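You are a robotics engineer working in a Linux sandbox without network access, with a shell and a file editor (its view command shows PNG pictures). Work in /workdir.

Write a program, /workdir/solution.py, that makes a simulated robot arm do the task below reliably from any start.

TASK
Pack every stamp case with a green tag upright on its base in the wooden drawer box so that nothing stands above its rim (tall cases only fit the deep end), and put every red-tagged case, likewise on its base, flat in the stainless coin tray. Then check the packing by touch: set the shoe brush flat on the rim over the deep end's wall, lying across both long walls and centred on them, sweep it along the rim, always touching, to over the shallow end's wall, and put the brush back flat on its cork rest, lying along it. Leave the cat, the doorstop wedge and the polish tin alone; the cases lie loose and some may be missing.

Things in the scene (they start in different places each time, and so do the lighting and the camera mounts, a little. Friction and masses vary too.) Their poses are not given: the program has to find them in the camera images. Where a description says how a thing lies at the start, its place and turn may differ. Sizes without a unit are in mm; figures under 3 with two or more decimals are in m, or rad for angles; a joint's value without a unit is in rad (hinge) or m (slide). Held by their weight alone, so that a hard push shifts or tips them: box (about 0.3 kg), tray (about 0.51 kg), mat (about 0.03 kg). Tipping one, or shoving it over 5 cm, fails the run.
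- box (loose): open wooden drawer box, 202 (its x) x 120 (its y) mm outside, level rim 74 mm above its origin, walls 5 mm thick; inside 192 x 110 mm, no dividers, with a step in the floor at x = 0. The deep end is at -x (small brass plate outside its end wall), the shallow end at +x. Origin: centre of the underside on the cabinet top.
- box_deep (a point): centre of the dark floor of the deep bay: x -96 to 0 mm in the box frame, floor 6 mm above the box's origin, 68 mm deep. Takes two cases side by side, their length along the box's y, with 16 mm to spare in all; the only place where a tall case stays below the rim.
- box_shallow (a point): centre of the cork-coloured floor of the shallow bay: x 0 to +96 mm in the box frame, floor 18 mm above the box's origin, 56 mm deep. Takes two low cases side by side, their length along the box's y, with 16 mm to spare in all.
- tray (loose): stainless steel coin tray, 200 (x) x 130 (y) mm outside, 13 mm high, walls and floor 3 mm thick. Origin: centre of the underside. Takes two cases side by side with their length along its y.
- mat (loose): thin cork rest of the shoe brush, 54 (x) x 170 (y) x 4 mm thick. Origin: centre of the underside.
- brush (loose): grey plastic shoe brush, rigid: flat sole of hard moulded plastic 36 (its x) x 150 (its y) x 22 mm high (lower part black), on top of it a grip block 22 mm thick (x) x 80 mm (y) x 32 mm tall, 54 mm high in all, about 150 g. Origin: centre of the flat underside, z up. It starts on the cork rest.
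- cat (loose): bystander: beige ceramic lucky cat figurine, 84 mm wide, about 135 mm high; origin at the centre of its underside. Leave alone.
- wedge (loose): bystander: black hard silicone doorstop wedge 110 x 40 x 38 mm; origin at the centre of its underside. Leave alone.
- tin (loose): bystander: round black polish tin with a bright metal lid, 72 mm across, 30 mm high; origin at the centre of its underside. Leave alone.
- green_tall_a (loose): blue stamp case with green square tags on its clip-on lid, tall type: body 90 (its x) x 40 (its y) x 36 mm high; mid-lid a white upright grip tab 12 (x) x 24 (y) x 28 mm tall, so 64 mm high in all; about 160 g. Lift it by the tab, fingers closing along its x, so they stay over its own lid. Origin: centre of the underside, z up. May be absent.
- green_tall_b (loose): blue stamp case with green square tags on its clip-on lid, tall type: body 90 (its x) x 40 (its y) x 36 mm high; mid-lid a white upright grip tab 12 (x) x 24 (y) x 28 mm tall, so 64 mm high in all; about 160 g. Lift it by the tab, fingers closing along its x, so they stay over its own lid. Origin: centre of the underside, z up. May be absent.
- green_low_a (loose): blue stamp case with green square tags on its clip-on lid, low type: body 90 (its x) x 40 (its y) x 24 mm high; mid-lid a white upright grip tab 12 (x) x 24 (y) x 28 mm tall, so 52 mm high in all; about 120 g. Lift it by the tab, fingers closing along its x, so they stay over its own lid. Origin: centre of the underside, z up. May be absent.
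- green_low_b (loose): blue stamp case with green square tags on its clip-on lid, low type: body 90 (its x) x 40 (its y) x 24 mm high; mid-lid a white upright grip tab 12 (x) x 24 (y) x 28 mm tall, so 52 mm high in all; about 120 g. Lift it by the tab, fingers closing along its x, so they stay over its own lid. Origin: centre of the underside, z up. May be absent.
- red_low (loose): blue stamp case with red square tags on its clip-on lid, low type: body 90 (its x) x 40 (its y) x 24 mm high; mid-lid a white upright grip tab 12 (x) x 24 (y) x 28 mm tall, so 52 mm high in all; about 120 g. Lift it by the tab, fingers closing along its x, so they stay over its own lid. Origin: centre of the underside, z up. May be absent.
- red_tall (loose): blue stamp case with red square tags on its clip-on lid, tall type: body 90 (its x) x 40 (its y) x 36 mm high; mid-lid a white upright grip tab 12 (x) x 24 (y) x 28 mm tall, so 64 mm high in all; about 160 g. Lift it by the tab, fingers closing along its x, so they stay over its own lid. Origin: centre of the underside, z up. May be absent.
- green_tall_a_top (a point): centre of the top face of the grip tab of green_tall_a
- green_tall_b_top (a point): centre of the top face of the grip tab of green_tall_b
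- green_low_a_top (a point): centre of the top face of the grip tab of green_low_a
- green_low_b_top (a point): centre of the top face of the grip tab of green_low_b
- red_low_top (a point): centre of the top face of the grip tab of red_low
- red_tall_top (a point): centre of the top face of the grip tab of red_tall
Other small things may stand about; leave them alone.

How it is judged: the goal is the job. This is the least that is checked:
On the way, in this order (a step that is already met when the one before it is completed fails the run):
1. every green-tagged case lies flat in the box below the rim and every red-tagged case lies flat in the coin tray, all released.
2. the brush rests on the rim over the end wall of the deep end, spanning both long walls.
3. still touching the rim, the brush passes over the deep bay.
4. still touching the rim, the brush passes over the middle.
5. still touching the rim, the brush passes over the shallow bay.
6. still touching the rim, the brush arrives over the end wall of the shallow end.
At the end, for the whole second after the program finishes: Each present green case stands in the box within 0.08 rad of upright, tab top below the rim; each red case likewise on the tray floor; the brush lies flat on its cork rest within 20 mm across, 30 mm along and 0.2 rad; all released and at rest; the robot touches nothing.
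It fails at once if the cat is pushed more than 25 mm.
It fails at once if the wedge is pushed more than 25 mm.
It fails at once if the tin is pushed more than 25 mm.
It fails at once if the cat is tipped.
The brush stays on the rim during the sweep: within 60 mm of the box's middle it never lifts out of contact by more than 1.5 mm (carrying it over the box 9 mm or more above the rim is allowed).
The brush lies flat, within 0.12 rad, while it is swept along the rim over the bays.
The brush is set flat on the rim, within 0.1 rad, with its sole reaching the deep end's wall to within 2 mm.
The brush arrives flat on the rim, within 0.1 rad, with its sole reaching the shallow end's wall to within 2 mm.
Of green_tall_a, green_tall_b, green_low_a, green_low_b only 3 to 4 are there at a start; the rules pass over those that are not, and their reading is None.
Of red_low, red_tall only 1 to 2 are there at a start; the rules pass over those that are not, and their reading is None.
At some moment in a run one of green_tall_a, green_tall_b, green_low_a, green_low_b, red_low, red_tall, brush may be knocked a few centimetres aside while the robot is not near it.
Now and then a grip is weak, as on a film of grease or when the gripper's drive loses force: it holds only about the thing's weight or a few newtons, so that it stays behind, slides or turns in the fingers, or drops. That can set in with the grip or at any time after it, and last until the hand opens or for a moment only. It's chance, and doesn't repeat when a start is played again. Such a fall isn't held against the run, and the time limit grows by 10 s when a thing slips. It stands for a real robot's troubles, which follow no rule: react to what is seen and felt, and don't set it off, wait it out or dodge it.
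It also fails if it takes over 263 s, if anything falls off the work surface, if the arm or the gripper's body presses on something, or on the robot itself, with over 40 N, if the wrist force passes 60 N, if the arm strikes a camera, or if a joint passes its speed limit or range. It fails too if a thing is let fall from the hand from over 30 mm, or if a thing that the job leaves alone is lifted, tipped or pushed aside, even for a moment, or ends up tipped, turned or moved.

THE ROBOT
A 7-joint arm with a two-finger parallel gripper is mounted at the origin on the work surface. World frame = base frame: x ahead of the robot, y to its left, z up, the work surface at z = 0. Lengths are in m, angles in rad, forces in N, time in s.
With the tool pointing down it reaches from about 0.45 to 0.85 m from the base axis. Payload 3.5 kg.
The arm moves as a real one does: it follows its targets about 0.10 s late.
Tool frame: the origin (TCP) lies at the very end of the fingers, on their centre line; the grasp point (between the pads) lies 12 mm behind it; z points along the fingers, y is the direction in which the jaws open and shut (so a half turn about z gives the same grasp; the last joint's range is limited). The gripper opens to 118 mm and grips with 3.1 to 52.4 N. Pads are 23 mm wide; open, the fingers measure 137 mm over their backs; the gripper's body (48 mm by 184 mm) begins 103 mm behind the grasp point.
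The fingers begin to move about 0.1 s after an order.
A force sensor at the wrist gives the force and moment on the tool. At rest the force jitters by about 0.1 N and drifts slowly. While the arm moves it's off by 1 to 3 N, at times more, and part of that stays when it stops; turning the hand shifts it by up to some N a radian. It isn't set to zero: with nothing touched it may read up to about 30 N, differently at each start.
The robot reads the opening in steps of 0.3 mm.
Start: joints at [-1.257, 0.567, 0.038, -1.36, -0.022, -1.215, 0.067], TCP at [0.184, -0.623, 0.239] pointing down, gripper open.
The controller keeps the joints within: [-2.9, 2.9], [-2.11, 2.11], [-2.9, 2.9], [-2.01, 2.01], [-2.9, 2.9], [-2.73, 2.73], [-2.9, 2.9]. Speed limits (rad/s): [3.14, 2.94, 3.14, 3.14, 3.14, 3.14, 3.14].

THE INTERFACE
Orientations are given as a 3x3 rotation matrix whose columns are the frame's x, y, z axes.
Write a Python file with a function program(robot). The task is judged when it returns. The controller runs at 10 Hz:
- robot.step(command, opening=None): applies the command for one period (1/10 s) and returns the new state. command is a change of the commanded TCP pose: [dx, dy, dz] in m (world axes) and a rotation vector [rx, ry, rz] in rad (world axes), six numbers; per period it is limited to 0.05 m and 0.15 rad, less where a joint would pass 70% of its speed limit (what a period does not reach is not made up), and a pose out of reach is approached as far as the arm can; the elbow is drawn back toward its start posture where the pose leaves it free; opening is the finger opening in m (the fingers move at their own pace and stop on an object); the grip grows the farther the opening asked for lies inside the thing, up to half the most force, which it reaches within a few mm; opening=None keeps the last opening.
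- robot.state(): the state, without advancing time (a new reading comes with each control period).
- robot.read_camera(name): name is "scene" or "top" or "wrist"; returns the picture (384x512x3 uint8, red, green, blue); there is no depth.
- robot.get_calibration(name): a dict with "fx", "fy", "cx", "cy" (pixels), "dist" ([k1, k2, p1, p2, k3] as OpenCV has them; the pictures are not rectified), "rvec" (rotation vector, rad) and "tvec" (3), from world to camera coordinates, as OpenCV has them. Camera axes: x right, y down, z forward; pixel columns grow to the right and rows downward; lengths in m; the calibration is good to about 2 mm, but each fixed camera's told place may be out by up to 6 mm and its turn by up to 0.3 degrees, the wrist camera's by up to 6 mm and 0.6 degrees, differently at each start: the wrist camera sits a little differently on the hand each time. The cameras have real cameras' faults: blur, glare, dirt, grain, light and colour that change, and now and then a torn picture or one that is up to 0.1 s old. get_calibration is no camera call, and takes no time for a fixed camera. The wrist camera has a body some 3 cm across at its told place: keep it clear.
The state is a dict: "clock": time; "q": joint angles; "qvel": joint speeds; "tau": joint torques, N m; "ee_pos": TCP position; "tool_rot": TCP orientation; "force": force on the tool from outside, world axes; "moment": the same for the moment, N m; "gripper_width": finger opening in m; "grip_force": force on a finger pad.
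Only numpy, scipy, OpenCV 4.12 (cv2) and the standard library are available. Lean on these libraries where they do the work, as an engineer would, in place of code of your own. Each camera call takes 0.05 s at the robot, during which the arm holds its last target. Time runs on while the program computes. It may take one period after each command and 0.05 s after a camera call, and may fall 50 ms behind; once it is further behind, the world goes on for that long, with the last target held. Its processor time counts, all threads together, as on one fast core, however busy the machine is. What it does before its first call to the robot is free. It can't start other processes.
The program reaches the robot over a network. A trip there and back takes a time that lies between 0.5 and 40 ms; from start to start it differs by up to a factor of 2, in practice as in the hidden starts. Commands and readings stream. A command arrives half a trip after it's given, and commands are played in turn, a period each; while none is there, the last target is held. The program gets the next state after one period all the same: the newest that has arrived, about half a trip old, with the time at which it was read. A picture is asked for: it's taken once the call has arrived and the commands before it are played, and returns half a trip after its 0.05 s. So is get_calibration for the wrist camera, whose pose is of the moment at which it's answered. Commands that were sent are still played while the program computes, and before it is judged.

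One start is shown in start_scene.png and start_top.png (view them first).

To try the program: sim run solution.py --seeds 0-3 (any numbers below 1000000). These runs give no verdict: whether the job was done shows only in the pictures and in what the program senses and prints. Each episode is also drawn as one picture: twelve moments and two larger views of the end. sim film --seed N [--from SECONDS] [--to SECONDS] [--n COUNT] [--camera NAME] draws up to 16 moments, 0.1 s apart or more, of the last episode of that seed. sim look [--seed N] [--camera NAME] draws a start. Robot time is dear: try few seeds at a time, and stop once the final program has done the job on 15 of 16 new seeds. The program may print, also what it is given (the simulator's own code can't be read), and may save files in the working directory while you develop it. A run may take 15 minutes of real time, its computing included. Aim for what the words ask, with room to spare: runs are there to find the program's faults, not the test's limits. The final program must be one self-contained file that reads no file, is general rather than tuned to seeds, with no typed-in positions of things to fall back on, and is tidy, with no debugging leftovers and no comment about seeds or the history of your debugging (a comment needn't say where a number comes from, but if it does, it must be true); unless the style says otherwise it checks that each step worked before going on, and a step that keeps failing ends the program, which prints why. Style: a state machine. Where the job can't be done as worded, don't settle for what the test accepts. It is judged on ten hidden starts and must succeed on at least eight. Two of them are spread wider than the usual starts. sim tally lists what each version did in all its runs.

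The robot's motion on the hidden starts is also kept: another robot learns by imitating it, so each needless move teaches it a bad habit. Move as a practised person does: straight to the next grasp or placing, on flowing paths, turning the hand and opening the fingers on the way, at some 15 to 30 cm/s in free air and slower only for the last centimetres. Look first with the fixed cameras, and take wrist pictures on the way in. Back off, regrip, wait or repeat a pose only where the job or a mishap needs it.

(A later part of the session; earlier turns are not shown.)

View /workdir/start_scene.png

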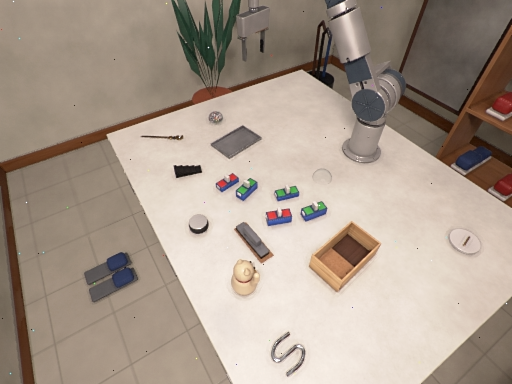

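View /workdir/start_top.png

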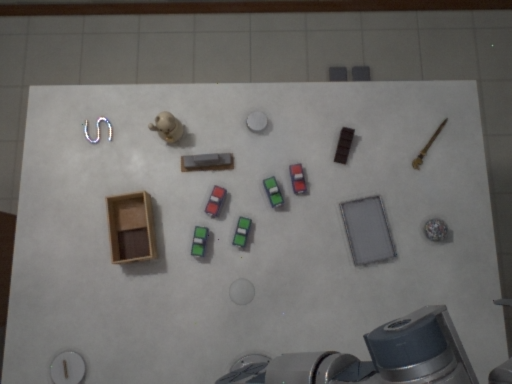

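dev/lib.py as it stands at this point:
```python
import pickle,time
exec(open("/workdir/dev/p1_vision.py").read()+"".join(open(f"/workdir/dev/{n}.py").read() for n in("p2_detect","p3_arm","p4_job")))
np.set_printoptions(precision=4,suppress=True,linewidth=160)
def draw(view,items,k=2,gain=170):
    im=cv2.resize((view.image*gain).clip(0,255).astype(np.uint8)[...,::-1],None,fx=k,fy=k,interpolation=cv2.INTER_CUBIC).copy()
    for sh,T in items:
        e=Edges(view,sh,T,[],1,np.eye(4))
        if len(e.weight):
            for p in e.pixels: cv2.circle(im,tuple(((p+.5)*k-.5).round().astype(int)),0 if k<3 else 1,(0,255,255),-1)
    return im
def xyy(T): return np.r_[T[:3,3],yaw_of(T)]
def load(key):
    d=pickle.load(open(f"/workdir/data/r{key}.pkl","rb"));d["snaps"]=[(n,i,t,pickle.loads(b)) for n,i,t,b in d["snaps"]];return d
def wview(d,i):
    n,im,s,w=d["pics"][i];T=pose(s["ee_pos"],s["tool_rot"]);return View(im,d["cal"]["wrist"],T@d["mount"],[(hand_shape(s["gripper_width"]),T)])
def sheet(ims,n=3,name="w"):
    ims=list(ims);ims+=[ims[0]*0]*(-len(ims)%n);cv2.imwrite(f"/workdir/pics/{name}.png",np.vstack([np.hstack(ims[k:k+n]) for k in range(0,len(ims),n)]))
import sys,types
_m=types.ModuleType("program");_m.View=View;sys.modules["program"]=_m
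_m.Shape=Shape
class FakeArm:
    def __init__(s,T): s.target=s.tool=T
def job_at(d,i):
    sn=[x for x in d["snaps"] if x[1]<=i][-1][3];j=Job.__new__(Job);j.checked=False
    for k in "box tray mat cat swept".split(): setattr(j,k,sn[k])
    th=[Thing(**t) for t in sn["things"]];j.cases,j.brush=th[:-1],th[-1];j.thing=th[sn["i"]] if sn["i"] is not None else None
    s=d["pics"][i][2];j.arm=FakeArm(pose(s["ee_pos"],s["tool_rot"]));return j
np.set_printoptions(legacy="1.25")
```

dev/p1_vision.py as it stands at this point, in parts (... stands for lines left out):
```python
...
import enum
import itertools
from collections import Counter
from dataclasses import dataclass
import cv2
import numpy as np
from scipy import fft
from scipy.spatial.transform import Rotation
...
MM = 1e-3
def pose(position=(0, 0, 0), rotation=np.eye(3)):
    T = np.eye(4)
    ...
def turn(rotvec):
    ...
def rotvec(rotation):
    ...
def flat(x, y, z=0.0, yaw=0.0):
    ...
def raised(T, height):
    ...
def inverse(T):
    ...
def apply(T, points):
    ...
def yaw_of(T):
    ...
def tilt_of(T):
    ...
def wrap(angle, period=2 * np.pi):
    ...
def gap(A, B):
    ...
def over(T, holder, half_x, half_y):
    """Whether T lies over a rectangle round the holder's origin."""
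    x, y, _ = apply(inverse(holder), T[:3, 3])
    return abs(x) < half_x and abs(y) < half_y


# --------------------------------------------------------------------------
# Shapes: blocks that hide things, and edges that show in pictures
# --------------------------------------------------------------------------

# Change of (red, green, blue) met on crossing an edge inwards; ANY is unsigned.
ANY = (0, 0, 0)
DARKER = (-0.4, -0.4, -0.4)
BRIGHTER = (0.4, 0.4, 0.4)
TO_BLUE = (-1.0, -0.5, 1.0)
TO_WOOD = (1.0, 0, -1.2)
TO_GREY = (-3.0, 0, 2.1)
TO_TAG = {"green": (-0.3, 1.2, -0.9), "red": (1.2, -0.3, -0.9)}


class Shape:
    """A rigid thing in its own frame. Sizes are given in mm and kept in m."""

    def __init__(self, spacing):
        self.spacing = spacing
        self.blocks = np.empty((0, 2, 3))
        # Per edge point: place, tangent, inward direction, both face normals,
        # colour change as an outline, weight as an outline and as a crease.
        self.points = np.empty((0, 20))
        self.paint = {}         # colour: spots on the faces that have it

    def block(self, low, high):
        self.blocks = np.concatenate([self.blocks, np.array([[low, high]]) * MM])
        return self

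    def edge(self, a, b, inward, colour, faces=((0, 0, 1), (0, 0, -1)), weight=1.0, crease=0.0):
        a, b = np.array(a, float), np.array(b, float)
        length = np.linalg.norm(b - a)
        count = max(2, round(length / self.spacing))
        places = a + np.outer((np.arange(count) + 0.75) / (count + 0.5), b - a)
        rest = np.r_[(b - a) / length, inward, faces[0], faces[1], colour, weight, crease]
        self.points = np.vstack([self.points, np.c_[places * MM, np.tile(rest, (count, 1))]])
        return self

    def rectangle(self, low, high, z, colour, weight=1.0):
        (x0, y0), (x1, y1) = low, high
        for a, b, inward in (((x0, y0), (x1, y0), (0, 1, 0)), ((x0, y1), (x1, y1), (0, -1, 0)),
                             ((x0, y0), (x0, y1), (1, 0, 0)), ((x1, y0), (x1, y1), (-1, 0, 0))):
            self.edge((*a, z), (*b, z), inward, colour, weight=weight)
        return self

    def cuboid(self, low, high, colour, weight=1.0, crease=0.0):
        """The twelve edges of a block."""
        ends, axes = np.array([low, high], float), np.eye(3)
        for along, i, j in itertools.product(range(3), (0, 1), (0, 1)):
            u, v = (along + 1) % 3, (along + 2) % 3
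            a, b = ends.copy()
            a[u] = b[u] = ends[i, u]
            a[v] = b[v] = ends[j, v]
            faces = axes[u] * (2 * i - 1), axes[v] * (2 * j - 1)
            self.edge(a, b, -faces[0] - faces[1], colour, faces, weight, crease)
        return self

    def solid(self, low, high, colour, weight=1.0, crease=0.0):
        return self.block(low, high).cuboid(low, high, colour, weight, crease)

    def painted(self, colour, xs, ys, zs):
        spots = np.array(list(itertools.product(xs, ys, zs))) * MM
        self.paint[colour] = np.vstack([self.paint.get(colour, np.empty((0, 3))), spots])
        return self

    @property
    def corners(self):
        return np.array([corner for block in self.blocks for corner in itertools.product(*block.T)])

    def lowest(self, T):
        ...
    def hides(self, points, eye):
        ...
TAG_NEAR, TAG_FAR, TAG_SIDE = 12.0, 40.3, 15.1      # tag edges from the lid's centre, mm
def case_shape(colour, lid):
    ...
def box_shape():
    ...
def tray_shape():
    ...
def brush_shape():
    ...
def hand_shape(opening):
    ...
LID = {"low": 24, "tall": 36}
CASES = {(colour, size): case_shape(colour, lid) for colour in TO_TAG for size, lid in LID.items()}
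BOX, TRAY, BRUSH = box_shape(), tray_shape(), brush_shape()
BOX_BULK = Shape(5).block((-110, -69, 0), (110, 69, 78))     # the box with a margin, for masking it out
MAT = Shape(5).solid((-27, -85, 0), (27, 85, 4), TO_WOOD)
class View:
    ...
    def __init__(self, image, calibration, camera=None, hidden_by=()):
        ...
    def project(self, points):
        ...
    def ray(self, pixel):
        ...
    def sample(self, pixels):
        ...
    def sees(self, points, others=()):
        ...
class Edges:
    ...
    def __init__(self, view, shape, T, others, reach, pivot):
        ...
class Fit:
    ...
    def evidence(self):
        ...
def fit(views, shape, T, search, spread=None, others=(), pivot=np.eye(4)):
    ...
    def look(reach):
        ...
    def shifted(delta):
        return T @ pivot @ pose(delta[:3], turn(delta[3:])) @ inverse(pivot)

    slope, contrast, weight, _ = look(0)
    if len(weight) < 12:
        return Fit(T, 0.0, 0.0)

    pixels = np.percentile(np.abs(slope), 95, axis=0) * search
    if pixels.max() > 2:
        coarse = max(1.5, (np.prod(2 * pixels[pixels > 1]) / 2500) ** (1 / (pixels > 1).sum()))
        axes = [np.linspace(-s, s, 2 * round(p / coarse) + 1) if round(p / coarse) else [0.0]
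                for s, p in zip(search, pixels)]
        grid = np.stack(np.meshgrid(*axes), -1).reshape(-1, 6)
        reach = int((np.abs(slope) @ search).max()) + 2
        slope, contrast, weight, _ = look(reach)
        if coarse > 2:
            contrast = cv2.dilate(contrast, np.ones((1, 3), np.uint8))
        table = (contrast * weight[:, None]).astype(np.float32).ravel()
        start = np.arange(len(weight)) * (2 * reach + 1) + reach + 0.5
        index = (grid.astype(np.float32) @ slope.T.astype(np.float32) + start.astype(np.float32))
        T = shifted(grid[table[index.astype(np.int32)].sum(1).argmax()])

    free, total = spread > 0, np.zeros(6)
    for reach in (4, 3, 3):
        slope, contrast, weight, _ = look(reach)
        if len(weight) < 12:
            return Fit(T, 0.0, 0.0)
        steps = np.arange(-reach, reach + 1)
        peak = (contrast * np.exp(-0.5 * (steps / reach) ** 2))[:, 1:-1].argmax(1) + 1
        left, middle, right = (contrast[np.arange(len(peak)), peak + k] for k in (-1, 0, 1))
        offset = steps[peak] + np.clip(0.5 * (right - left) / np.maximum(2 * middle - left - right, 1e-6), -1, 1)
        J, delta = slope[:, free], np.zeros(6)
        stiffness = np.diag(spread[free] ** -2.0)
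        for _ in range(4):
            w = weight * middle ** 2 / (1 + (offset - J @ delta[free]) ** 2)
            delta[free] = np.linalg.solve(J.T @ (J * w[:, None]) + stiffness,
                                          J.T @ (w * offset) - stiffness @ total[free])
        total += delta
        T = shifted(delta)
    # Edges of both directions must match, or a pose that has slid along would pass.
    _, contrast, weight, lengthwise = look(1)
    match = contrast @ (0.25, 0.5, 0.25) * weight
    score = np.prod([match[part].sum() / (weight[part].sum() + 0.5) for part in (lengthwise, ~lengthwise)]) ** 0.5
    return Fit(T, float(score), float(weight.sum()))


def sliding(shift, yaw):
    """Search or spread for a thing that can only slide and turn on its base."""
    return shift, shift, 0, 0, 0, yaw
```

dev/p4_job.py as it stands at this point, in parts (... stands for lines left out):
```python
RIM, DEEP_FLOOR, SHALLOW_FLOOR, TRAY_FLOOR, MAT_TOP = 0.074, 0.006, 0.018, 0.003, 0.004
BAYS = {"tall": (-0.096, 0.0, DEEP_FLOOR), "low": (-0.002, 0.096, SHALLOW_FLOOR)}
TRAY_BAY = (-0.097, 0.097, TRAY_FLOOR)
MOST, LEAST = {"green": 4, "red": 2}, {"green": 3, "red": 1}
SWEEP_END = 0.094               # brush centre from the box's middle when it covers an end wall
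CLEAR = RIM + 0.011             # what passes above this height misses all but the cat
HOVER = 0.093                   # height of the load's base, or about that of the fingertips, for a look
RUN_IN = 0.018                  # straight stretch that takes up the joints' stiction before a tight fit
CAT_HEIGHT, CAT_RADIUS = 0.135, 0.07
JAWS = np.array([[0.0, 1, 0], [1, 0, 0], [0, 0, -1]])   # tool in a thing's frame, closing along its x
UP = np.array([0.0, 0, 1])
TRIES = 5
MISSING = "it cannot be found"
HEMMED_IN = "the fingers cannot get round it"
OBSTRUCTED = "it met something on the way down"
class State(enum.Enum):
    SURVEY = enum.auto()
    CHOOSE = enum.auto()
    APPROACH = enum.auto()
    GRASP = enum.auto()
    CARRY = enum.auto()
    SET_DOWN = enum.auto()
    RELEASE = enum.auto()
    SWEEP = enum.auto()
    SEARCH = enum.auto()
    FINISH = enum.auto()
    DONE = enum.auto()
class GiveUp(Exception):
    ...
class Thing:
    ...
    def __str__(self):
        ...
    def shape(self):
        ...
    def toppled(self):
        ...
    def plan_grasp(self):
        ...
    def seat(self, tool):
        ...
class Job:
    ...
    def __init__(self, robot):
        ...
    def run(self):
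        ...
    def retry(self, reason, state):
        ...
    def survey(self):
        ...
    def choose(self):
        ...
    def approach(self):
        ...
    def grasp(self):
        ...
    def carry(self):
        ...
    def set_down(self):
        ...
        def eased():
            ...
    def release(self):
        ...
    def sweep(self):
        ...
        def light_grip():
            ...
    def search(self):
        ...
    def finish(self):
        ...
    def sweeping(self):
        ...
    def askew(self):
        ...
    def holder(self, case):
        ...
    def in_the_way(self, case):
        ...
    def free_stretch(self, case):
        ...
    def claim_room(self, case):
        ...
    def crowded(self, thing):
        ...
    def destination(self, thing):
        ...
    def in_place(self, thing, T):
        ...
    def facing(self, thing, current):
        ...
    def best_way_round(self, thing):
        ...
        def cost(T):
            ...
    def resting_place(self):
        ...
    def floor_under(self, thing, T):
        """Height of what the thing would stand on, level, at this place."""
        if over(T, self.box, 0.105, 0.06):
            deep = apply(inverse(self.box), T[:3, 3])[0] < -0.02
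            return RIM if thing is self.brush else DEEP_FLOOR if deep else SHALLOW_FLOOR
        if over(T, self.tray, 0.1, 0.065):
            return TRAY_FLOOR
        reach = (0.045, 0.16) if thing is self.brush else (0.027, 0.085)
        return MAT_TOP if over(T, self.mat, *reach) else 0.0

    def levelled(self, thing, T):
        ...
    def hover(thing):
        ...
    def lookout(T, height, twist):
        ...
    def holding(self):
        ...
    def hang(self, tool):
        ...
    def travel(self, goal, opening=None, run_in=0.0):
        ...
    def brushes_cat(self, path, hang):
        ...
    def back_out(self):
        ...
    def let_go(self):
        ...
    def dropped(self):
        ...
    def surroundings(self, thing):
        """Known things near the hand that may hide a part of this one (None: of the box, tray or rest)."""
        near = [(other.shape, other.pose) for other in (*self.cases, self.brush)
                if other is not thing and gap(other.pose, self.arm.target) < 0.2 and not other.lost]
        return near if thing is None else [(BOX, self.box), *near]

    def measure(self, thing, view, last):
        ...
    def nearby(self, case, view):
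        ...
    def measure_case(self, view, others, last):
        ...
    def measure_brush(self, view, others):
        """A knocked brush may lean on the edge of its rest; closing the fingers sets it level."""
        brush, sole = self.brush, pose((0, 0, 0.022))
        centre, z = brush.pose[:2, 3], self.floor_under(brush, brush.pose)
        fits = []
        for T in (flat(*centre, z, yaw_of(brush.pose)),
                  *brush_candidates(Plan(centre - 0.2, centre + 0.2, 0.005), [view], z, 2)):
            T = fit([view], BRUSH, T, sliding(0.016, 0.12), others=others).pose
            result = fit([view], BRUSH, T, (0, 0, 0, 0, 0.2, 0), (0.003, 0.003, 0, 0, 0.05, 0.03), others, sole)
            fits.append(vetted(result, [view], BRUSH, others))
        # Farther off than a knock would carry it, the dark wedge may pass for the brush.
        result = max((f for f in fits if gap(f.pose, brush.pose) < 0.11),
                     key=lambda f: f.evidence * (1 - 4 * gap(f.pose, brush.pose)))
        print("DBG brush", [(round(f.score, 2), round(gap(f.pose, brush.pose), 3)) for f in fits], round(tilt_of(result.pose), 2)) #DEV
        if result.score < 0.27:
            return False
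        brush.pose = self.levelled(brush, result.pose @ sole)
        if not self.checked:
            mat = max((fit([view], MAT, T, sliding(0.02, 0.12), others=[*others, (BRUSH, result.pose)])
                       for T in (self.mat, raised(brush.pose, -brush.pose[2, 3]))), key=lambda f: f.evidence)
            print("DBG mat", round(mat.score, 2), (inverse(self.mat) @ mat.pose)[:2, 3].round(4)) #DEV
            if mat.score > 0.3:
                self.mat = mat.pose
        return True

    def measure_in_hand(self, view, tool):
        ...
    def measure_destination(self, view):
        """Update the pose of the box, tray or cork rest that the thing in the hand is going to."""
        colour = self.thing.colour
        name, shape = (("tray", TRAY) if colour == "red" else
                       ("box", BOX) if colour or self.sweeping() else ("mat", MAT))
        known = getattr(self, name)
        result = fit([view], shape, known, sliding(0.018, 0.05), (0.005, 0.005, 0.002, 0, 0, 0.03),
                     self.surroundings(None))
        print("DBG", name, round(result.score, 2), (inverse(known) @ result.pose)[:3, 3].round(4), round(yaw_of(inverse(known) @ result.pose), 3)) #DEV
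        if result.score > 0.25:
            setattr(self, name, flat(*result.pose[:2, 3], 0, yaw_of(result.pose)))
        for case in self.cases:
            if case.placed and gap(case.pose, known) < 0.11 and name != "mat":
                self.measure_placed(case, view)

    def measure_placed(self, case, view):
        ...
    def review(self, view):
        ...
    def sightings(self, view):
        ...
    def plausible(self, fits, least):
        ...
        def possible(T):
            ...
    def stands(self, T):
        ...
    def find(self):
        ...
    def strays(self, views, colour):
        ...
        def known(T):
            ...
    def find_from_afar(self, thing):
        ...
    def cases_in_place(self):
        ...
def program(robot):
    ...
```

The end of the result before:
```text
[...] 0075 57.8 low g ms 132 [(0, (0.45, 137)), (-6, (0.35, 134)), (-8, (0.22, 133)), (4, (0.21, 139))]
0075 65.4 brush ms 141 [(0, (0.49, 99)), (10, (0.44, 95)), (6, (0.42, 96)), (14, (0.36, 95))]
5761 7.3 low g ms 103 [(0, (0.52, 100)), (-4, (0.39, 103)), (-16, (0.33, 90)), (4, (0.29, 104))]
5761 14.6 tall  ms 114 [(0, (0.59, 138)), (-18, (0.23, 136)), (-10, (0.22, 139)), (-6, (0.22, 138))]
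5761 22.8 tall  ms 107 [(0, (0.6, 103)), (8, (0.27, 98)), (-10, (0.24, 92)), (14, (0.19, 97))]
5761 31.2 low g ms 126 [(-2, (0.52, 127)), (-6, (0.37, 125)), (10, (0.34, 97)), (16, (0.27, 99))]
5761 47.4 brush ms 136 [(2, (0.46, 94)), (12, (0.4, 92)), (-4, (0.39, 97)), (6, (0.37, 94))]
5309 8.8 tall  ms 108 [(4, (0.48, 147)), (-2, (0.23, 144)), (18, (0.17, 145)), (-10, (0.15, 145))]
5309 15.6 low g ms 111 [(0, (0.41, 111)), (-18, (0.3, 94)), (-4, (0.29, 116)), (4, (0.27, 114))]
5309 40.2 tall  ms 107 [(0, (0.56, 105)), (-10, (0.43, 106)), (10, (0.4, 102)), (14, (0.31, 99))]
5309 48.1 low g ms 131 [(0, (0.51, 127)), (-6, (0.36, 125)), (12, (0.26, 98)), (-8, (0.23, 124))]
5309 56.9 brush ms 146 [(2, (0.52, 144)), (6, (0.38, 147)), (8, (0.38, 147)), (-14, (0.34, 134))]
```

```bash
cd /workdir/dev && cat > t14.py <<'E'
from lib import *
import copy
def pad(sh,m):
    s=copy.copy(sh);s.blocks=sh.blocks+np.array([-m,m])[:,None];return s
def box2(crease,inner,step):
    shape = Shape(7).cuboid((-101, -60, 0), (101, 60, 74), TO_WOOD, crease=crease)
    shape.blocks=BOX.blocks
    shape.rectangle((-96, -55), (96, 55), 74, DARKER, inner)
    return shape.edge((0, -55, 18), (0, 55, 18), (1, 0, 0), BRIGHTER,weight=step)
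V=[(BOX,0.003),(box2(.35,.45,0.3),0.003),(box2(.35,.7,0.0),0.003)]
for key in sys.argv[1:]:
    d=load(key)
    for i,p in enumerate(d["pics"]):
        if p[0]=="wrist" and p[3] in("CARRY",):
            j=job_at(d,i);v=wview(d,i);t=j.thing
            tool=j.arm.tool
            if gap(tool,j.box)>0.12 or t.grasp is None: continue
            t.pose=tool@inverse(t.grasp);s=""
            for B,m in V:
              oth=[(pad(a,m),T) for a,T in j.surroundings(None)]
              out=[]
              for dx in np.arange(-.018,.0181,.004):
                r=fit([v],B,j.box@flat(dx,0),(0.002,0.018,0,0,0,0.05),(0.005,0.005,0.002,0,0,0.03),oth)
                out.append((r.score,(inverse(j.box)@r.pose)[0,3]*1e3))
              out.sort(reverse=True);b=out[0];c=next(o for o in out if abs(o[1]-b[1])>3)
              s+=f" | {b[1]:5.1f} {b[0]:.2f}, {c[1]:5.1f} {c[0]:.2f}"
            print(key,f'{p[2]["clock"]:5.1f}',str(t)[:5],s)
E
python3 t14.py 9211 5356 5620 5069 0075 5761 5309 8870 6755 9300 8203 1250 4477
```

```text
9211   7.6 tall   |  -2.9 0.52,  -8.3 0.27 |  -2.9 0.50,  -8.3 0.28 |  -2.8 0.50,  -8.3 0.32
9211  13.7 low g  |   0.4 0.38, -16.5 0.36 |   0.4 0.36, -16.5 0.35 |   0.4 0.36, -16.5 0.36
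9211  21.5 tall   |  17.8 0.54,   8.4 0.22 |  17.9 0.51,   8.4 0.21 |  18.0 0.50,   8.4 0.25
9211  28.7 low g  |  -0.3 0.39, -17.5 0.36 |  -0.3 0.36, -17.5 0.36 | -17.5 0.37,  -0.3 0.36
9211  36.6 tall   |  17.6 0.54,  13.1 0.23 |  17.7 0.51,  12.8 0.25 |  17.8 0.50,  12.8 0.28
9211  44.0 low g  |  -0.6 0.40, -18.0 0.36 |  -0.6 0.37, -17.9 0.35 |  -0.8 0.37, -17.9 0.36
9211  50.8 low g  |   0.2 0.44,  -4.3 0.37 |  -0.0 0.42,  -8.8 0.25 |   0.2 0.43,  10.7 0.27
9211  64.9 brush  |   0.4 0.47,   5.6 0.35 |   0.3 0.46,   5.5 0.35 |   0.4 0.48,   5.6 0.36
5356   8.0 tall   |  -0.1 0.54,  -6.2 0.30 |   0.0 0.52,  -6.2 0.30 |   0.1 0.51,  -6.2 0.35
5356  22.9 low g  |   0.2 0.33, -16.7 0.28 |   0.1 0.34, -16.6 0.29 |   0.3 0.34, -16.7 0.29
5356  30.4 tall   |  17.4 0.51,   8.0 0.24 |  17.4 0.49,  12.5 0.26 |  17.4 0.47,   8.0 0.29
5356  37.5 low g  |   0.0 0.35, -16.6 0.28 |  -0.1 0.36, -16.6 0.29 |  -0.2 0.35, -16.6 0.28
5356  45.1 tall   |  15.8 0.53,  10.9 0.24 |  15.9 0.50,  10.9 0.26 |  16.0 0.49,  10.9 0.29
5356  52.1 low g  |   0.0 0.35, -16.7 0.28 |  -0.2 0.36, -16.6 0.29 |  -0.1 0.35, -16.7 0.28
5356  59.7 tall   |  15.9 0.53,  10.9 0.25 |  15.9 0.50,  10.9 0.26 |  16.0 0.49,  10.9 0.29
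5356  66.7 low g  |   0.1 0.35, -16.9 0.28 |  -0.1 0.36, -16.9 0.29 |  -0.1 0.35, -16.9 0.28
5356  73.3 low g  |  -0.6 0.46,  -5.1 0.37 |  -1.1 0.45,  -4.9 0.34 |  -0.5 0.46,  -4.9 0.35
5356  80.6 tall   | -14.1 0.50,  18.0 0.00 | -14.2 0.49,  18.0 0.00 | -14.1 0.50,  18.0 0.00
5356  88.7 brush  |  -0.5 0.43,  13.4 0.31 |  -0.5 0.41,   9.2 0.30 |  -0.5 0.43,  13.4 0.31
5620   8.2 low g  |   0.0 0.50,  -4.5 0.33 |  -0.1 0.49,  -4.3 0.30 |  -0.0 0.51,  -4.3 0.29
5620  22.7 tall   |   2.7 0.54,   7.4 0.26 |   2.6 0.53,   7.5 0.24 |   2.7 0.52,   7.5 0.29
5620  29.1 low g  |   0.0 0.52,  -4.7 0.34 |  -0.1 0.52,  -4.7 0.28 |   0.0 0.53,  -4.7 0.26
5620  44.5 tall   |  -0.4 0.38, -15.1 0.17 |  -0.3 0.37, -15.1 0.17 | -15.1 0.18,  18.0 0.00
5620  53.2 tall   |  -8.1 0.49,  -3.4 0.30 |  -8.1 0.51,  -3.4 0.26 |  -8.1 0.53,  -3.4 0.30
5620  61.0 tall   |   0.6 0.41,  18.0 0.00 |   0.6 0.40,  18.0 0.00 |  18.0 0.00,  14.0 0.00
5620  70.9 brush  |   1.5 0.53,   6.7 0.37 |   1.5 0.51,   6.8 0.35 |   1.5 0.53,   6.8 0.38
5069   8.3 low g  |   1.6 0.39,  -2.8 0.27 |   1.6 0.39, -15.4 0.26 |   1.6 0.38, -15.5 0.26
5069  14.9 tall   |   0.3 0.54,  -5.5 0.32 |   0.3 0.52,  -5.5 0.30 |   0.3 0.52,  -5.5 0.37
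5069  22.6 low g  |   0.2 0.47,  -4.2 0.41 |   0.0 0.45,  -4.5 0.37 |   0.2 0.47,  -3.0 0.42
5069  49.0 brush  |   6.1 0.51,  -1.8 0.35 |   6.2 0.52,  -1.6 0.35 |   6.2 0.53,  -1.7 0.35
0075   7.5 low g  |  -0.8 0.42,   4.5 0.27 |  -0.8 0.42, -18.6 0.25 |  -0.8 0.42,   4.5 0.27
0075  14.8 tall   |  -2.0 0.55,  -7.6 0.31 |  -2.0 0.52,  -7.6 0.30 |  -2.0 0.52,  -7.6 0.37
0075  36.5 tall   |   0.5 0.58, -13.3 0.53 |   0.5 0.55, -13.3 0.51 | -13.3 0.53,  18.0 0.00
0075  50.6 low g  |   0.2 0.42,   5.4 0.27 |   0.1 0.41, -18.0 0.26 |   0.1 0.41,   5.5 0.27
0075  57.8 low g  |  -0.6 0.48,  -5.3 0.37 |  -0.7 0.45,  -5.0 0.35 |  -0.6 0.48,  -5.1 0.34
0075  65.4 brush  |   0.6 0.50,   5.7 0.48 |   0.6 0.49,   5.5 0.47 |   0.6 0.50,   5.7 0.48
5761   7.3 low g  |   0.1 0.53,  -4.1 0.36 |   0.1 0.51, -14.9 0.25 |   0.1 0.53,   5.2 0.28
5761  14.6 tall   |   0.2 0.59, -18.9 0.23 |   0.2 0.56, -18.9 0.26 |   0.2 0.57, -18.9 0.27
5761  22.8 tall   |   0.4 0.63,   8.8 0.28 |   0.4 0.60,   8.7 0.27 | -17.8 0.16, -14.7 0.15
5761  31.2 low g  |  -1.2 0.53,  -5.9 0.38 |  -1.4 0.51,  -5.7 0.35 |  -1.3 0.53,  -5.7 0.34
5761  47.4 brush  |   1.8 0.48,   8.0 0.43 |   1.7 0.48,   8.0 0.43 |   1.8 0.50,   8.0 0.44
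5309   8.8 tall   |   4.4 0.49,  -1.9 0.24 |   4.5 0.49,  -1.9 0.23 |   4.5 0.49,  -1.9 0.29
5309  15.6 low g  |  -0.0 0.46,   4.8 0.30 |  -0.0 0.45,   4.8 0.28 |  -0.0 0.45,   4.8 0.30
5309  40.2 tall   |   0.5 0.59, -10.8 0.49 |   0.5 0.57, -10.8 0.48 | -10.8 0.49, -17.6 0.08
5309  48.1 low g  |  -0.1 0.51,  -5.0 0.36 |  -0.1 0.50,  -4.9 0.33 |  -0.1 0.52,  11.5 0.26
5309  56.9 brush  |   1.3 0.54,   6.9 0.38 |   1.4 0.53,   6.9 0.36 |   1.4 0.54,   7.0 0.38
8870  15.1 low g  |   0.6 0.35, -14.6 0.31 |   0.6 0.34, -14.6 0.32 |   0.6 0.34, -14.6 0.32
8870  21.7 tall   |  -0.1 0.63, -15.9 0.26 |  -0.1 0.60, -15.9 0.25 |  18.0 0.00,  14.0 0.00
8870  28.4 low g  |   1.1 0.51,  -3.9 0.31 |   1.1 0.50,  -3.9 0.26 |   1.1 0.51,  10.7 0.26
8870  34.7 tall   |  -0.8 0.54,  -8.3 0.29 |  -0.8 0.53, -20.0 0.28 |  -0.8 0.54,  -8.3 0.34
8870  42.1 brush  |   1.1 0.47,  -9.2 0.33 |   1.0 0.46,  -9.3 0.32 |   1.0 0.48,  -9.2 0.33
6755   8.0 low g  |   1.6 0.49,  -3.1 0.33 |   1.6 0.48, -13.3 0.29 |   1.6 0.50, -13.3 0.30
6755  15.2 low g  |  -0.1 0.54,   5.6 0.32 |  -0.3 0.53,   5.6 0.28 |  -0.2 0.55,   5.6 0.32
6755  28.9 tall   | -14.9 0.13, -20.1 0.07 | -15.0 0.15,  -8.0 0.01 | -15.0 0.19,  18.0 0.00
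6755  35.9 tall   |  -0.2 0.55,   4.5 0.28 |  -0.3 0.54,  -7.4 0.26 |  -0.2 0.55,  -7.4 0.32
6755  43.9 brush  |   1.6 0.54, -15.5 0.35 |   1.5 0.52,  -4.9 0.34 |   1.6 0.54, -15.5 0.35
9300  15.5 tall   |  -0.3 0.63, -15.3 0.31 |  -0.3 0.61, -15.3 0.36 | -15.3 0.46,  18.0 0.00
9300  22.1 tall   |   1.1 0.58,  -5.7 0.30 |   1.1 0.56,  -5.6 0.31 |   1.1 0.56,  -5.7 0.35
9300  30.1 low g  |  -0.4 0.55,  16.6 0.27 |  -0.5 0.54,  -4.7 0.32 |  -0.4 0.55,  16.7 0.28
9300  45.2 low g  |   0.5 0.54,   7.0 0.33 |   0.4 0.54,   7.0 0.29 |   0.4 0.55,   7.0 0.33
9300  52.5 brush  |  -1.4 0.50,   3.6 0.43 |  -1.6 0.49,   3.5 0.43 |  -1.4 0.51,   3.6 0.44
8203   7.2 low g  |   1.0 0.43,  -3.7 0.29 |   0.9 0.44, -14.2 0.30 |   1.0 0.44, -14.2 0.29
8203  22.3 tall   |  -0.9 0.59,  14.2 0.19 |  -0.8 0.58,  14.3 0.19 | -20.9 0.17,  18.0 0.00
8203  29.6 tall   |   0.3 0.57,  -6.4 0.22 |   0.3 0.56, -17.4 0.25 |   0.3 0.55, -17.4 0.25
8203  45.2 low g  |  -0.3 0.45,  -4.5 0.36 |  -0.6 0.46,  -4.3 0.37 |  -0.3 0.46,  -4.3 0.34
8203  53.8 brush  |  -0.2 0.51,   5.1 0.40 |  -0.3 0.49,   5.1 0.38 |  -0.2 0.52,   5.0 0.41
1250  16.1 tall   |  -1.5 0.66, -15.2 0.27 |  -1.5 0.62, -11.9 0.29 |  -1.6 0.45, -11.9 0.35
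1250  30.3 tall   |  -0.1 0.59,  -6.3 0.32 |  -0.2 0.56,  -6.2 0.31 |  -0.1 0.56,  -6.3 0.37
1250  38.1 low g  |  -0.4 0.53,  -5.1 0.36 |  -0.5 0.52, -17.3 0.33 |  -0.4 0.53, -17.3 0.34
1250  46.9 brush  |   0.6 0.47,   5.2 0.34 |   0.5 0.46,   5.2 0.35 |   0.6 0.49,   5.2 0.35
4477  39.9 low g  |   3.1 0.50,  -1.8 0.31 |   3.1 0.51,  -1.7 0.28 |   3.1 0.52,  -1.7 0.27
4477  86.2 tall   |  -2.6 0.65,   4.4 0.22 |  -2.6 0.61,  14.1 0.22 |  -2.6 0.45,  14.3 0.22
4477  93.9 tall   |   0.7 0.60,   5.8 0.27 |   0.7 0.57,   5.8 0.25 |   0.8 0.57,   5.8 0.30
4477 103.9 brush  |  -0.1 0.51,   4.9 0.42 |  -0.2 0.48,   4.9 0.40 |  -0.2 0.51,   5.0 0.44
4477 114.0 brush  |  -1.1 0.51,   4.1 0.42 |  -1.3 0.48,   4.1 0.39 |  -1.2 0.51,   3.9 0.42
```

```bash
cd /workdir && python3 - <<'E'
def edit(p,pairs):
    s=open(p).read()
    for a,b in pairs:
        assert s.count(a)==1,(a,s.count(a))
        s=s.replace(a,b)
    open(p,'w').write(s)
edit('dev/p1_vision.py',[
('''    @property
    def corners(self):''','''    def padded(self, margin):
        """The blocks alone, grown all round: what the shape hides, and a little more."""
        shape = Shape(self.spacing)
        shape.blocks = self.blocks + np.array([[-margin], [margin]]) * MM
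        return shape

    @property
    def corners(self):'''),
('''    # Edges of both directions must match, or a pose that has slid along would pass.
''','''    # Unless x is fixed, edges of both directions must match, or a pose that has slid along would pass.
'''),
('''    score = np.prod([match[part].sum() / (weight[part].sum() + 0.5) for part in (lengthwise, ~lengthwise)]) ** 0.5
''','''    along, across = (match[part].sum() / (weight[part].sum() + 0.5) for part in (lengthwise, ~lengthwise))
    score = np.sqrt(along * across) if free[0] else along
'''),
])
edit('dev/p4_job.py',[
('''        """Known things near the hand that may hide a part of this one (None: of the box, tray or rest)."""
''','''        """Known things near the hand that may hide a part of this one (None: of the box, tray or rest)."""
'''),
('''        return near if thing is None else [(BOX, self.box), *near]
''','''        return [(shape.padded(3), T) for shape, T in near] if thing is None else [(BOX, self.box), *near]
'''),
('''        known = getattr(self, name)
        result = fit([view], shape, known, sliding(0.018, 0.05), (0.005, 0.005, 0.002, 0, 0, 0.03),
                     self.surroundings(None))
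''','''        known, others = getattr(self, name), self.surroundings(None)
        # Its place along its own x shows only in the few edges that run across, which are easily mistaken
        # for one another: of similar matches the nearest counts, and with none in sight x is kept.
        edges = Edges(view, shape, known, others, 0, np.eye(4))
        shifts, slide = ((-0.01, 0, 0.01), 0.005) if edges.weight[~edges.lengthwise].sum() > 10 else ((0,), 0)
        result = max((fit([view], shape, known @ flat(x, 0), (slide, 0.018, 0, 0, 0, 0.05),
                          (slide, 0.005, 0.002, 0, 0, 0.03), others) for x in shifts),
                     key=lambda f: f.score - 400 * gap(f.pose, known) ** 2)
'''),
('''T[:3, 3])[0] < -0.02''','''T[:3, 3])[0] < -0.012'''),
('''        for T in (flat(*centre, z, yaw_of(brush.pose)),
                  *brush_candidates(Plan(centre - 0.2, centre + 0.2, 0.005), [view], z, 2)):
''','''        # Farther off than a knock would carry it, the dark wedge may pass for the brush.
        candidates = [T for T in brush_candidates(Plan(centre - 0.2, centre + 0.2, 0.005), [view], z, 8)
                      if gap(T, brush.pose) < 0.1]
        for T in (flat(*centre, z, yaw_of(brush.pose)), *candidates[:3]):
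'''),
('''        # Farther off than a knock would carry it, the dark wedge may pass for the brush.
        result = max((f for f in fits if gap(f.pose, brush.pose) < 0.11),
                     key=lambda f: f.evidence * (1 - 4 * gap(f.pose, brush.pose)))
''','''        result = max(fits, key=lambda f: f.evidence * (1 - 4 * gap(f.pose, brush.pose)))
'''),
])
E
cd dev; cat > t15.py <<'E'
from lib import *
for key in sys.argv[1:]:
    d=load(key)
    for i,p in enumerate(d["pics"]):
        if p[0]=="wrist" and p[3] in("CARRY",):
            j=job_at(d,i);v=wview(d,i);t=j.thing
            if t.grasp is None or min(gap(j.arm.tool,h) for h in (j.box,j.tray,j.mat))>0.12: continue
            t.pose=j.arm.tool@inverse(t.grasp);j.measure_placed=lambda *a:None
            print(key,f'{p[2]["clock"]:5.1f}',str(t)[:5],end=" ");t0=time.time();j.measure_destination(v)
E
cat > t16.py <<'E'
from lib import *
for key in sys.argv[1:]:
    d=load(key)
    for i,p in enumerate(d["pics"]):
        if p[0]=="wrist" and p[3] in("APPROACH",):
            j=job_at(d,i);v=wview(d,i);t=j.thing
            if t is not j.brush: continue
            c=t.pose[:2,3];j.checked=True
            print(key,f'{p[2]["clock"]:5.1f}',[round(gap(T,t.pose),2) for T in brush_candidates(Plan(c-.2,c+.2,.005),[v],.004,8)],end=" ");j.measure_brush(v,j.surroundings(t))
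E
K="9211 5356 5620 5069 0075 5761 5309 8870 6755 9300 8203 1250"; python3 t15.py $K; python3 t16.py $K 3688 4178 5846 8561 2482
```

```text
9211   7.6 tall  DBG box 0.52 [-0.0029 -0.0009 -0.0002] 0.008
9211  13.7 low g DBG box 0.38 [ 0.0004 -0.0001 -0.0001] -0.003
9211  21.5 tall  DBG box 0.54 [ 0.0178  0.0009 -0.0001] 0.003
9211  28.7 low g DBG box 0.39 [-0.0003 -0.0023 -0.0001] -0.003
9211  36.6 tall  DBG box 0.54 [0.0176 0.0024 0.    ] 0.001
9211  44.0 low g DBG box 0.4 [-0.0006 -0.0023 -0.0001] -0.004
9211  50.8 low g DBG box 0.44 [ 0.0002  0.001  -0.0004] 0.003
9211  57.3 low r DBG tray 0.52 [-0.0043 -0.0018  0.0013] 0.019
9211  64.9 brush DBG box 0.47 [ 0.0003  0.0031 -0.0012] 0.001
9211  69.7 brush DBG mat 0.56 [ 0.0004  0.0004 -0.0003] -0.0
5356   8.0 tall  DBG box 0.54 [-0.0001 -0.0019 -0.0009] 0.008
5356  15.3 low r DBG tray 0.47 [-0.0094 -0.0018  0.    ] -0.005
5356  22.9 low g DBG box 0.33 [ 0.0002 -0.0017 -0.0004] 0.001
5356  30.4 tall  DBG box 0.51 [ 0.0174  0.0016 -0.0006] 0.003
5356  37.5 low g DBG box 0.35 [ 0.     -0.0019 -0.0006] 0.001
5356  45.1 tall  DBG box 0.53 [ 0.0158  0.0017 -0.0004] 0.001
5356  52.1 low g DBG box 0.35 [ 0.     -0.0017 -0.0005] 0.002
5356  59.7 tall  DBG box 0.53 [ 0.0159  0.0017 -0.0005] 0.001
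5356  66.7 low g DBG box 0.35 [ 0.0001 -0.0017 -0.0006] 0.002
5356  73.3 low g DBG box 0.46 [-0.0006  0.0007 -0.0009] -0.005
5356  80.6 tall  DBG box 0.51 [ 0.      0.0012 -0.0006] -0.001
5356  88.7 brush DBG box 0.43 [-0.0005  0.0015 -0.0011] 0.003
5356  93.7 brush DBG mat 0.55 [-0.0005 -0.0006 -0.0002] 0.002
5620   8.2 low g DBG box 0.5 [ 0.     -0.0036 -0.0006] 0.012
5620  15.2 tall  DBG tray 0.45 [-0.002  -0.0046 -0.0002] 0.01
5620  22.7 tall  DBG box 0.54 [ 0.0027  0.0036 -0.0003] 0.02
5620  29.1 low g DBG box 0.52 [ 0.     -0.0014 -0.0003] -0.001
5620  36.6 low r DBG tray 0.6 [-0.0026  0.0011 -0.0016] 0.006
5620  44.5 tall  DBG box 0.38 [-0.0004  0.0013 -0.0002] -0.001
5620  53.2 tall  DBG box 0.49 [-0.0081 -0.0006 -0.0005] 0.001
5620  61.0 tall  DBG box 0.41 [0.0007 0.0008 0.0005] -0.001
5620  70.9 brush DBG box 0.53 [ 0.0015  0.0003 -0.    ] -0.003
5620  77.0 brush DBG mat 0.53 [-0.0005 -0.0005 -0.0002] -0.007
5069   8.3 low g DBG box 0.39 [ 0.0016  0.0035 -0.0013] 0.014
5069  14.9 tall  DBG box 0.54 [ 0.0003  0.0014 -0.0012] 0.002
5069  22.6 low g DBG box 0.47 [ 0.0002 -0.001  -0.0015] -0.001
5069  30.1 low r DBG tray 0.37 [-0.0011  0.003  -0.0012] 0.01
5069  49.0 brush DBG box 0.51 [ 0.0061  0.0042 -0.0015] -0.005
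5069  55.0 brush DBG mat 0.53 [-0.0016 -0.0013 -0.0002] 0.007
0075   7.5 low g DBG box 0.42 [-0.0008 -0.0106 -0.001 ] 0.007
0075  14.8 tall  DBG box 0.55 [-0.002  -0.0031 -0.0006] -0.045
0075  22.0 low r DBG tray 0.39 [-0.0045 -0.0054 -0.0002] 0.007
0075  28.8 tall  DBG tray 0.44 [-0.0047  0.0044 -0.0008] 0.004
0075  36.5 tall  DBG box 0.58 [ 0.0005  0.0014 -0.0006] 0.0
0075  50.6 low g DBG box 0.42 [ 0.0002 -0.0026 -0.0009] -0.007
0075  57.8 low g DBG box 0.48 [-0.0006  0.0001 -0.0012] -0.002
0075  65.4 brush DBG box 0.53 [ 0.      0.0027 -0.001 ] 0.0
0075  70.5 brush DBG mat 0.53 [-0.0019 -0.0002  0.0001] -0.007
5761   7.3 low g DBG box 0.53 [ 0.0001 -0.0051 -0.0009] 0.005
5761  14.6 tall  DBG box 0.59 [ 0.0002  0.0015 -0.0008] 0.002
5761  22.8 tall  DBG box 0.63 [ 0.0004  0.001  -0.0003] -0.001
5761  31.2 low g DBG box 0.53 [-0.0012 -0.0018 -0.0017] -0.001
5761  38.8 low r DBG tray 0.5 [ 0.0036 -0.0014  0.0007] 0.015
5761  47.4 brush DBG box 0.49 [-0.      0.0026 -0.0008] -0.001
5761  53.3 brush DBG mat 0.53 [-0.0012 -0.0006 -0.0002] -0.008
5309   8.8 tall  DBG box 0.49 [ 0.0044  0.0033 -0.0007] 0.009
5309  15.6 low g DBG box 0.46 [-0.     -0.0018 -0.0014] -0.002
5309  22.9 low r DBG tray 0.51 [-0.0059 -0.0057  0.0005] 0.002
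5309  32.5 tall  DBG tray 0.5 [ 0.0056 -0.0003 -0.0004] 0.0
5309  40.2 tall  DBG box 0.59 [ 0.0005  0.0018 -0.0018] 0.003
5309  48.1 low g DBG box 0.51 [-0.0001 -0.0013 -0.001 ] 0.001
5309  56.9 brush DBG box 0.54 [ 0.0014  0.0019 -0.0009] -0.003
5309  62.9 brush DBG mat 0.52 [-0.0008 -0.001  -0.0002] -0.011
8870   7.6 low r DBG tray 0.48 [-0.0015 -0.0048 -0.0017] 0.014
8870  15.1 low g DBG box 0.35 [ 0.0006 -0.0046 -0.0004] 0.019
8870  21.7 tall  DBG box 0.63 [-0.0001  0.003  -0.0007] -0.003
8870  28.4 low g DBG box 0.51 [ 0.0011 -0.0012 -0.0009] -0.002
8870  34.7 tall  DBG box 0.54 [-0.0008 -0.0001 -0.0006] -0.001
8870  42.1 brush DBG box 0.47 [ 0.0011  0.0004 -0.0008] 0.001
8870  47.2 brush DBG mat 0.6 [ 0.0005 -0.0014 -0.0001] -0.007
6755   8.0 low g DBG box 0.49 [ 0.0016 -0.0037 -0.0006] 0.015
6755  15.2 low g DBG box 0.54 [-0.0001  0.0001 -0.001 ] 0.0
6755  21.8 tall  DBG tray 0.49 [ 0.0001  0.0058 -0.0007] 0.021
6755  28.9 tall  DBG box 0.0 [ 0.005   0.0019 -0.0006] -0.001
6755  35.9 tall  DBG box 0.55 [-0.0002  0.0001 -0.0007] 0.001
6755  43.9 brush DBG box 0.54 [ 0.0015 -0.0012 -0.0014] -0.004
6755  49.1 brush DBG mat 0.57 [-0.0008 -0.002  -0.0001] -0.005
9300   8.1 tall  DBG tray 0.48 [ 0.0036  0.0066 -0.001 ] 0.025
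9300  15.5 tall  DBG box 0.63 [-0.0003 -0.0035  0.0004] 0.017
9300  22.1 tall  DBG box 0.58 [ 0.0011 -0.0003 -0.0003] 0.004
9300  30.1 low g DBG box 0.55 [-0.0004 -0.001  -0.0005] -0.002
9300  37.8 low r DBG tray 0.55 [ 0.0005  0.0029 -0.0007] 0.004
9300  45.2 low g DBG box 0.54 [ 0.0005  0.0003 -0.0007] 0.001
9300  52.5 brush DBG box 0.49 [-0.      0.0026 -0.0023] -0.001
9300  57.3 brush DBG mat 0.59 [-0.0007 -0.0004 -0.0001] -0.01
8203   7.2 low g DBG box 0.43 [ 0.001  -0.0033 -0.0009] 0.017
8203  14.5 low r DBG tray 0.48 [-0.0018  0.0004 -0.0006] -0.005
8203  22.3 tall  DBG box 0.59 [-0.0008  0.0026 -0.0005] 0.001
8203  29.6 tall  DBG box 0.57 [ 0.0003 -0.0004 -0.0009] -0.001
8203  37.3 tall  DBG tray 0.52 [ 0.0055 -0.006  -0.0004] -0.002
8203  45.2 low g DBG box 0.45 [-0.0003 -0.001  -0.0017] 0.0
8203  53.8 brush DBG box 0.51 [-0.0002  0.0047 -0.0016] -0.033
8203  59.1 brush DBG mat 0.56 [-0.0015 -0.0007 -0.0002] -0.001
1250   8.5 low r DBG tray 0.56 [-0.0035 -0.0001  0.0025] -0.003
1250  16.1 tall  DBG box 0.65 [-0.0015 -0.008  -0.0011] 0.009
1250  23.2 tall  DBG tray 0.52 [-0.0001 -0.0036 -0.001 ] 0.009
1250  30.3 tall  DBG box 0.59 [-0.0001 -0.0005 -0.0004] -0.0
1250  38.1 low g DBG box 0.53 [-0.0004 -0.001  -0.0009] -0.001
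1250  46.9 brush DBG box 0.47 [ 0.0005  0.0032 -0.0012] 0.001
1250  52.3 brush DBG mat 0.56 [ 0.001   0.0009 -0.0002] 0.0
9211  60.9 [0.01, 0.04, 0.21, 0.11, 0.05, 0.05, 0.12, 0.18] DBG brush [(0.64, 0.007), (0.64, 0.007), (0.15, 0.046), (0.18, 0.027)] 0.01
5356  84.7 [0.17, 0.19, 0.01, 0.03, 0.15, 0.1, 0.17, 0.16] DBG brush [(0.58, 0.008), (0.59, 0.008), (0.18, 0.024), (0.07, 0.099)] 0.09
5620  65.9 [0.01, 0.13, 0.15, 0.04, 0.08, 0.14, 0.17, 0.04] DBG brush [(0.5, 0.003), (0.5, 0.003), (0.17, 0.035), (0.14, 0.079)] 0.04
5069  34.1 [0.16, 0.15, 0.06, 0.08, 0.14, 0.09, 0.07, 0.18] DBG brush [(0.07, 0.018), (0.48, 0.046), (0.22, 0.057), (0.21, 0.084)] 0.05
5069  34.1 [0.16, 0.15, 0.06, 0.08, 0.15, 0.09, 0.07, 0.08] DBG brush [(0.1, 0.02), (0.47, 0.046), (0.23, 0.06), (0.24, 0.085)] 0.05
5069  44.8 [0.01, 0.12, 0.13, 0.04, 0.03, 0.15, 0.14, 0.05] DBG brush [(0.52, 0.001), (0.52, 0.001), (0.1, 0.028), (0.21, 0.027)] 0.15
0075  61.5 [0.17, 0.0, 0.18, 0.13, 0.04, 0.03, 0.07, 0.14] DBG brush [(0.53, 0.001), (0.53, 0.001), (0.18, 0.033), (0.12, 0.016)] 0.09
5761  42.9 [0.01, 0.05, 0.13, 0.12, 0.17, 0.17, 0.05, 0.1] DBG brush [(0.57, 0.009), (0.57, 0.009), (0.07, 0.055), (0.18, 0.054)] 0.01
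5309  52.4 [0.01, 0.14, 0.02, 0.07, 0.16, 0.21, 0.05, 0.04] DBG brush [(0.53, 0.005), (0.53, 0.005), (0.53, 0.005), (0.24, 0.085)] 0.06
8870  38.3 [0.16, 0.01, 0.19, 0.14, 0.04, 0.05, 0.15, 0.09] DBG brush [(0.62, 0.003), (0.62, 0.003), (0.17, 0.039), (0.14, 0.037)] 0.03
6755  39.8 [0.02, 0.16, 0.14, 0.14, 0.1, 0.12, 0.14, 0.06] DBG brush [(0.55, 0.013), (0.55, 0.013), (0.19, 0.038)] 0.05
9300  48.7 [0.18, 0.0, 0.21, 0.04, 0.16, 0.14, 0.15, 0.15] DBG brush [(0.55, 0.003), (0.55, 0.003), (0.21, 0.041)] 0.07
8203  49.4 [0.01, 0.14, 0.04, 0.08, 0.15, 0.05, 0.05, 0.07] DBG brush [(0.57, 0.004), (0.57, 0.004), (0.16, 0.032), (0.17, 0.073)] 0.07
1250  42.5 [0.01, 0.15, 0.05, 0.04, 0.14, 0.02, 0.19, 0.12] DBG brush [(0.6, 0.009), (0.6, 0.009), (0.32, 0.027), (0.14, 0.032)] 0.02
3688  35.9 [0.07, 0.08, 0.13, 0.12, 0.1, 0.12, 0.04, 0.14] DBG brush [(0.04, 0.02), (0.45, 0.077), (0.45, 0.077), (0.21, 0.1)] 0.05
3688  37.2 [0.01, 0.02, 0.07, 0.05, 0.05, 0.1, 0.12, 0.03] DBG brush [(0.43, 0.004), (0.43, 0.004), (0.43, 0.003), (0.16, 0.077)] 0.2
4178  49.6 [0.02, 0.15, 0.14, 0.02, 0.07, 0.05, 0.11, 0.17] DBG brush [(0.5, 0.007), (0.5, 0.007), (0.22, 0.026), (0.15, 0.059)] 0.06
4178  49.7 [0.02, 0.15, 0.16, 0.02, 0.07, 0.16, 0.05, 0.11] DBG brush [(0.49, 0.007), (0.49, 0.007), (0.15, 0.023), (0.14, 0.059)] 0.07
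4178  54.5 [0.02, 0.15, 0.14, 0.06, 0.03, 0.15, 0.1, 0.19] DBG brush [(0.5, 0.001), (0.41, 0.02), (0.15, 0.046), (0.19, 0.018)] 0.07
4178  54.5 [0.02, 0.15, 0.14, 0.02, 0.06, 0.18, 0.15, 0.11] DBG brush [(0.49, 0.001), (0.49, 0.001), (0.26, 0.014), (0.16, 0.045)] 0.06
4178  69.7 [0.01, 0.04, 0.13, 0.17, 0.14, 0.08, 0.05, 0.18] DBG brush [(0.48, 0.005), (0.48, 0.005), (0.14, 0.02), (0.24, 0.086)] 0.02
4178  69.8 [0.01, 0.04, 0.13, 0.17, 0.14, 0.08, 0.05, 0.14] DBG brush [(0.48, 0.005), (0.48, 0.005), (0.17, 0.021), (0.27, 0.085)] 0.02
4178  78.3 [0.0, 0.13, 0.04, 0.17, 0.15, 0.04, 0.08, 0.17] DBG brush [(0.42, 0.004), (0.42, 0.004), (0.15, 0.032), (0.12, 0.037)] 0.25
4178  78.4 [0.01, 0.13, 0.04, 0.17, 0.15, 0.08, 0.17, 0.05] DBG brush [(0.42, 0.004), (0.42, 0.004), (0.16, 0.032), (0.25, 0.079)] 0.24
4178  86.8 [0.01, 0.13, 0.04, 0.17, 0.14, 0.08, 0.16, 0.05] DBG brush [(0.49, 0.002), (0.49, 0.002), (0.17, 0.021), (0.26, 0.083)] 0.04
4178 102.1 [0.01, 0.07, 0.02, 0.14, 0.05, 0.12, 0.18, 0.09] DBG brush [(0.48, 0.004), (0.48, 0.004), (0.29, 0.055), (0.11, 0.037)] 0.03
4178 102.2 [0.01, 0.06, 0.02, 0.14, 0.05, 0.17, 0.12, 0.1] DBG brush [(0.48, 0.003), (0.48, 0.003), (0.23, 0.035), (0.09, 0.037)] 0.03
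5846  39.4 [0.04, 0.18, 0.0, 0.13, 0.16, 0.04, 0.11, 0.04] DBG brush [(0.53, 0.006), (0.16, 0.042), (0.53, 0.006), (0.13, 0.039)] 0.1
8561  51.8 [0.2, 0.17, 0.01, 0.18, 0.18, 0.12, 0.14, 0.06] DBG brush [(0.59, 0.011), (0.59, 0.011), (0.28, 0.065)] 0.07
2482  50.4 [0.01, 0.04, 0.05, 0.13, 0.1, 0.14, 0.16, 0.15] DBG brush [(0.65, 0.007), (0.65, 0.007), (0.14, 0.022), (0.19, 0.044)] 0.01
2482  52.6 [0.01, 0.04, 0.13, 0.05, 0.12, 0.1, 0.15, 0.14] DBG brush [(0.56, 0.004), (0.56, 0.004), (0.18, 0.021), (0.14, 0.036)] 0.03
```

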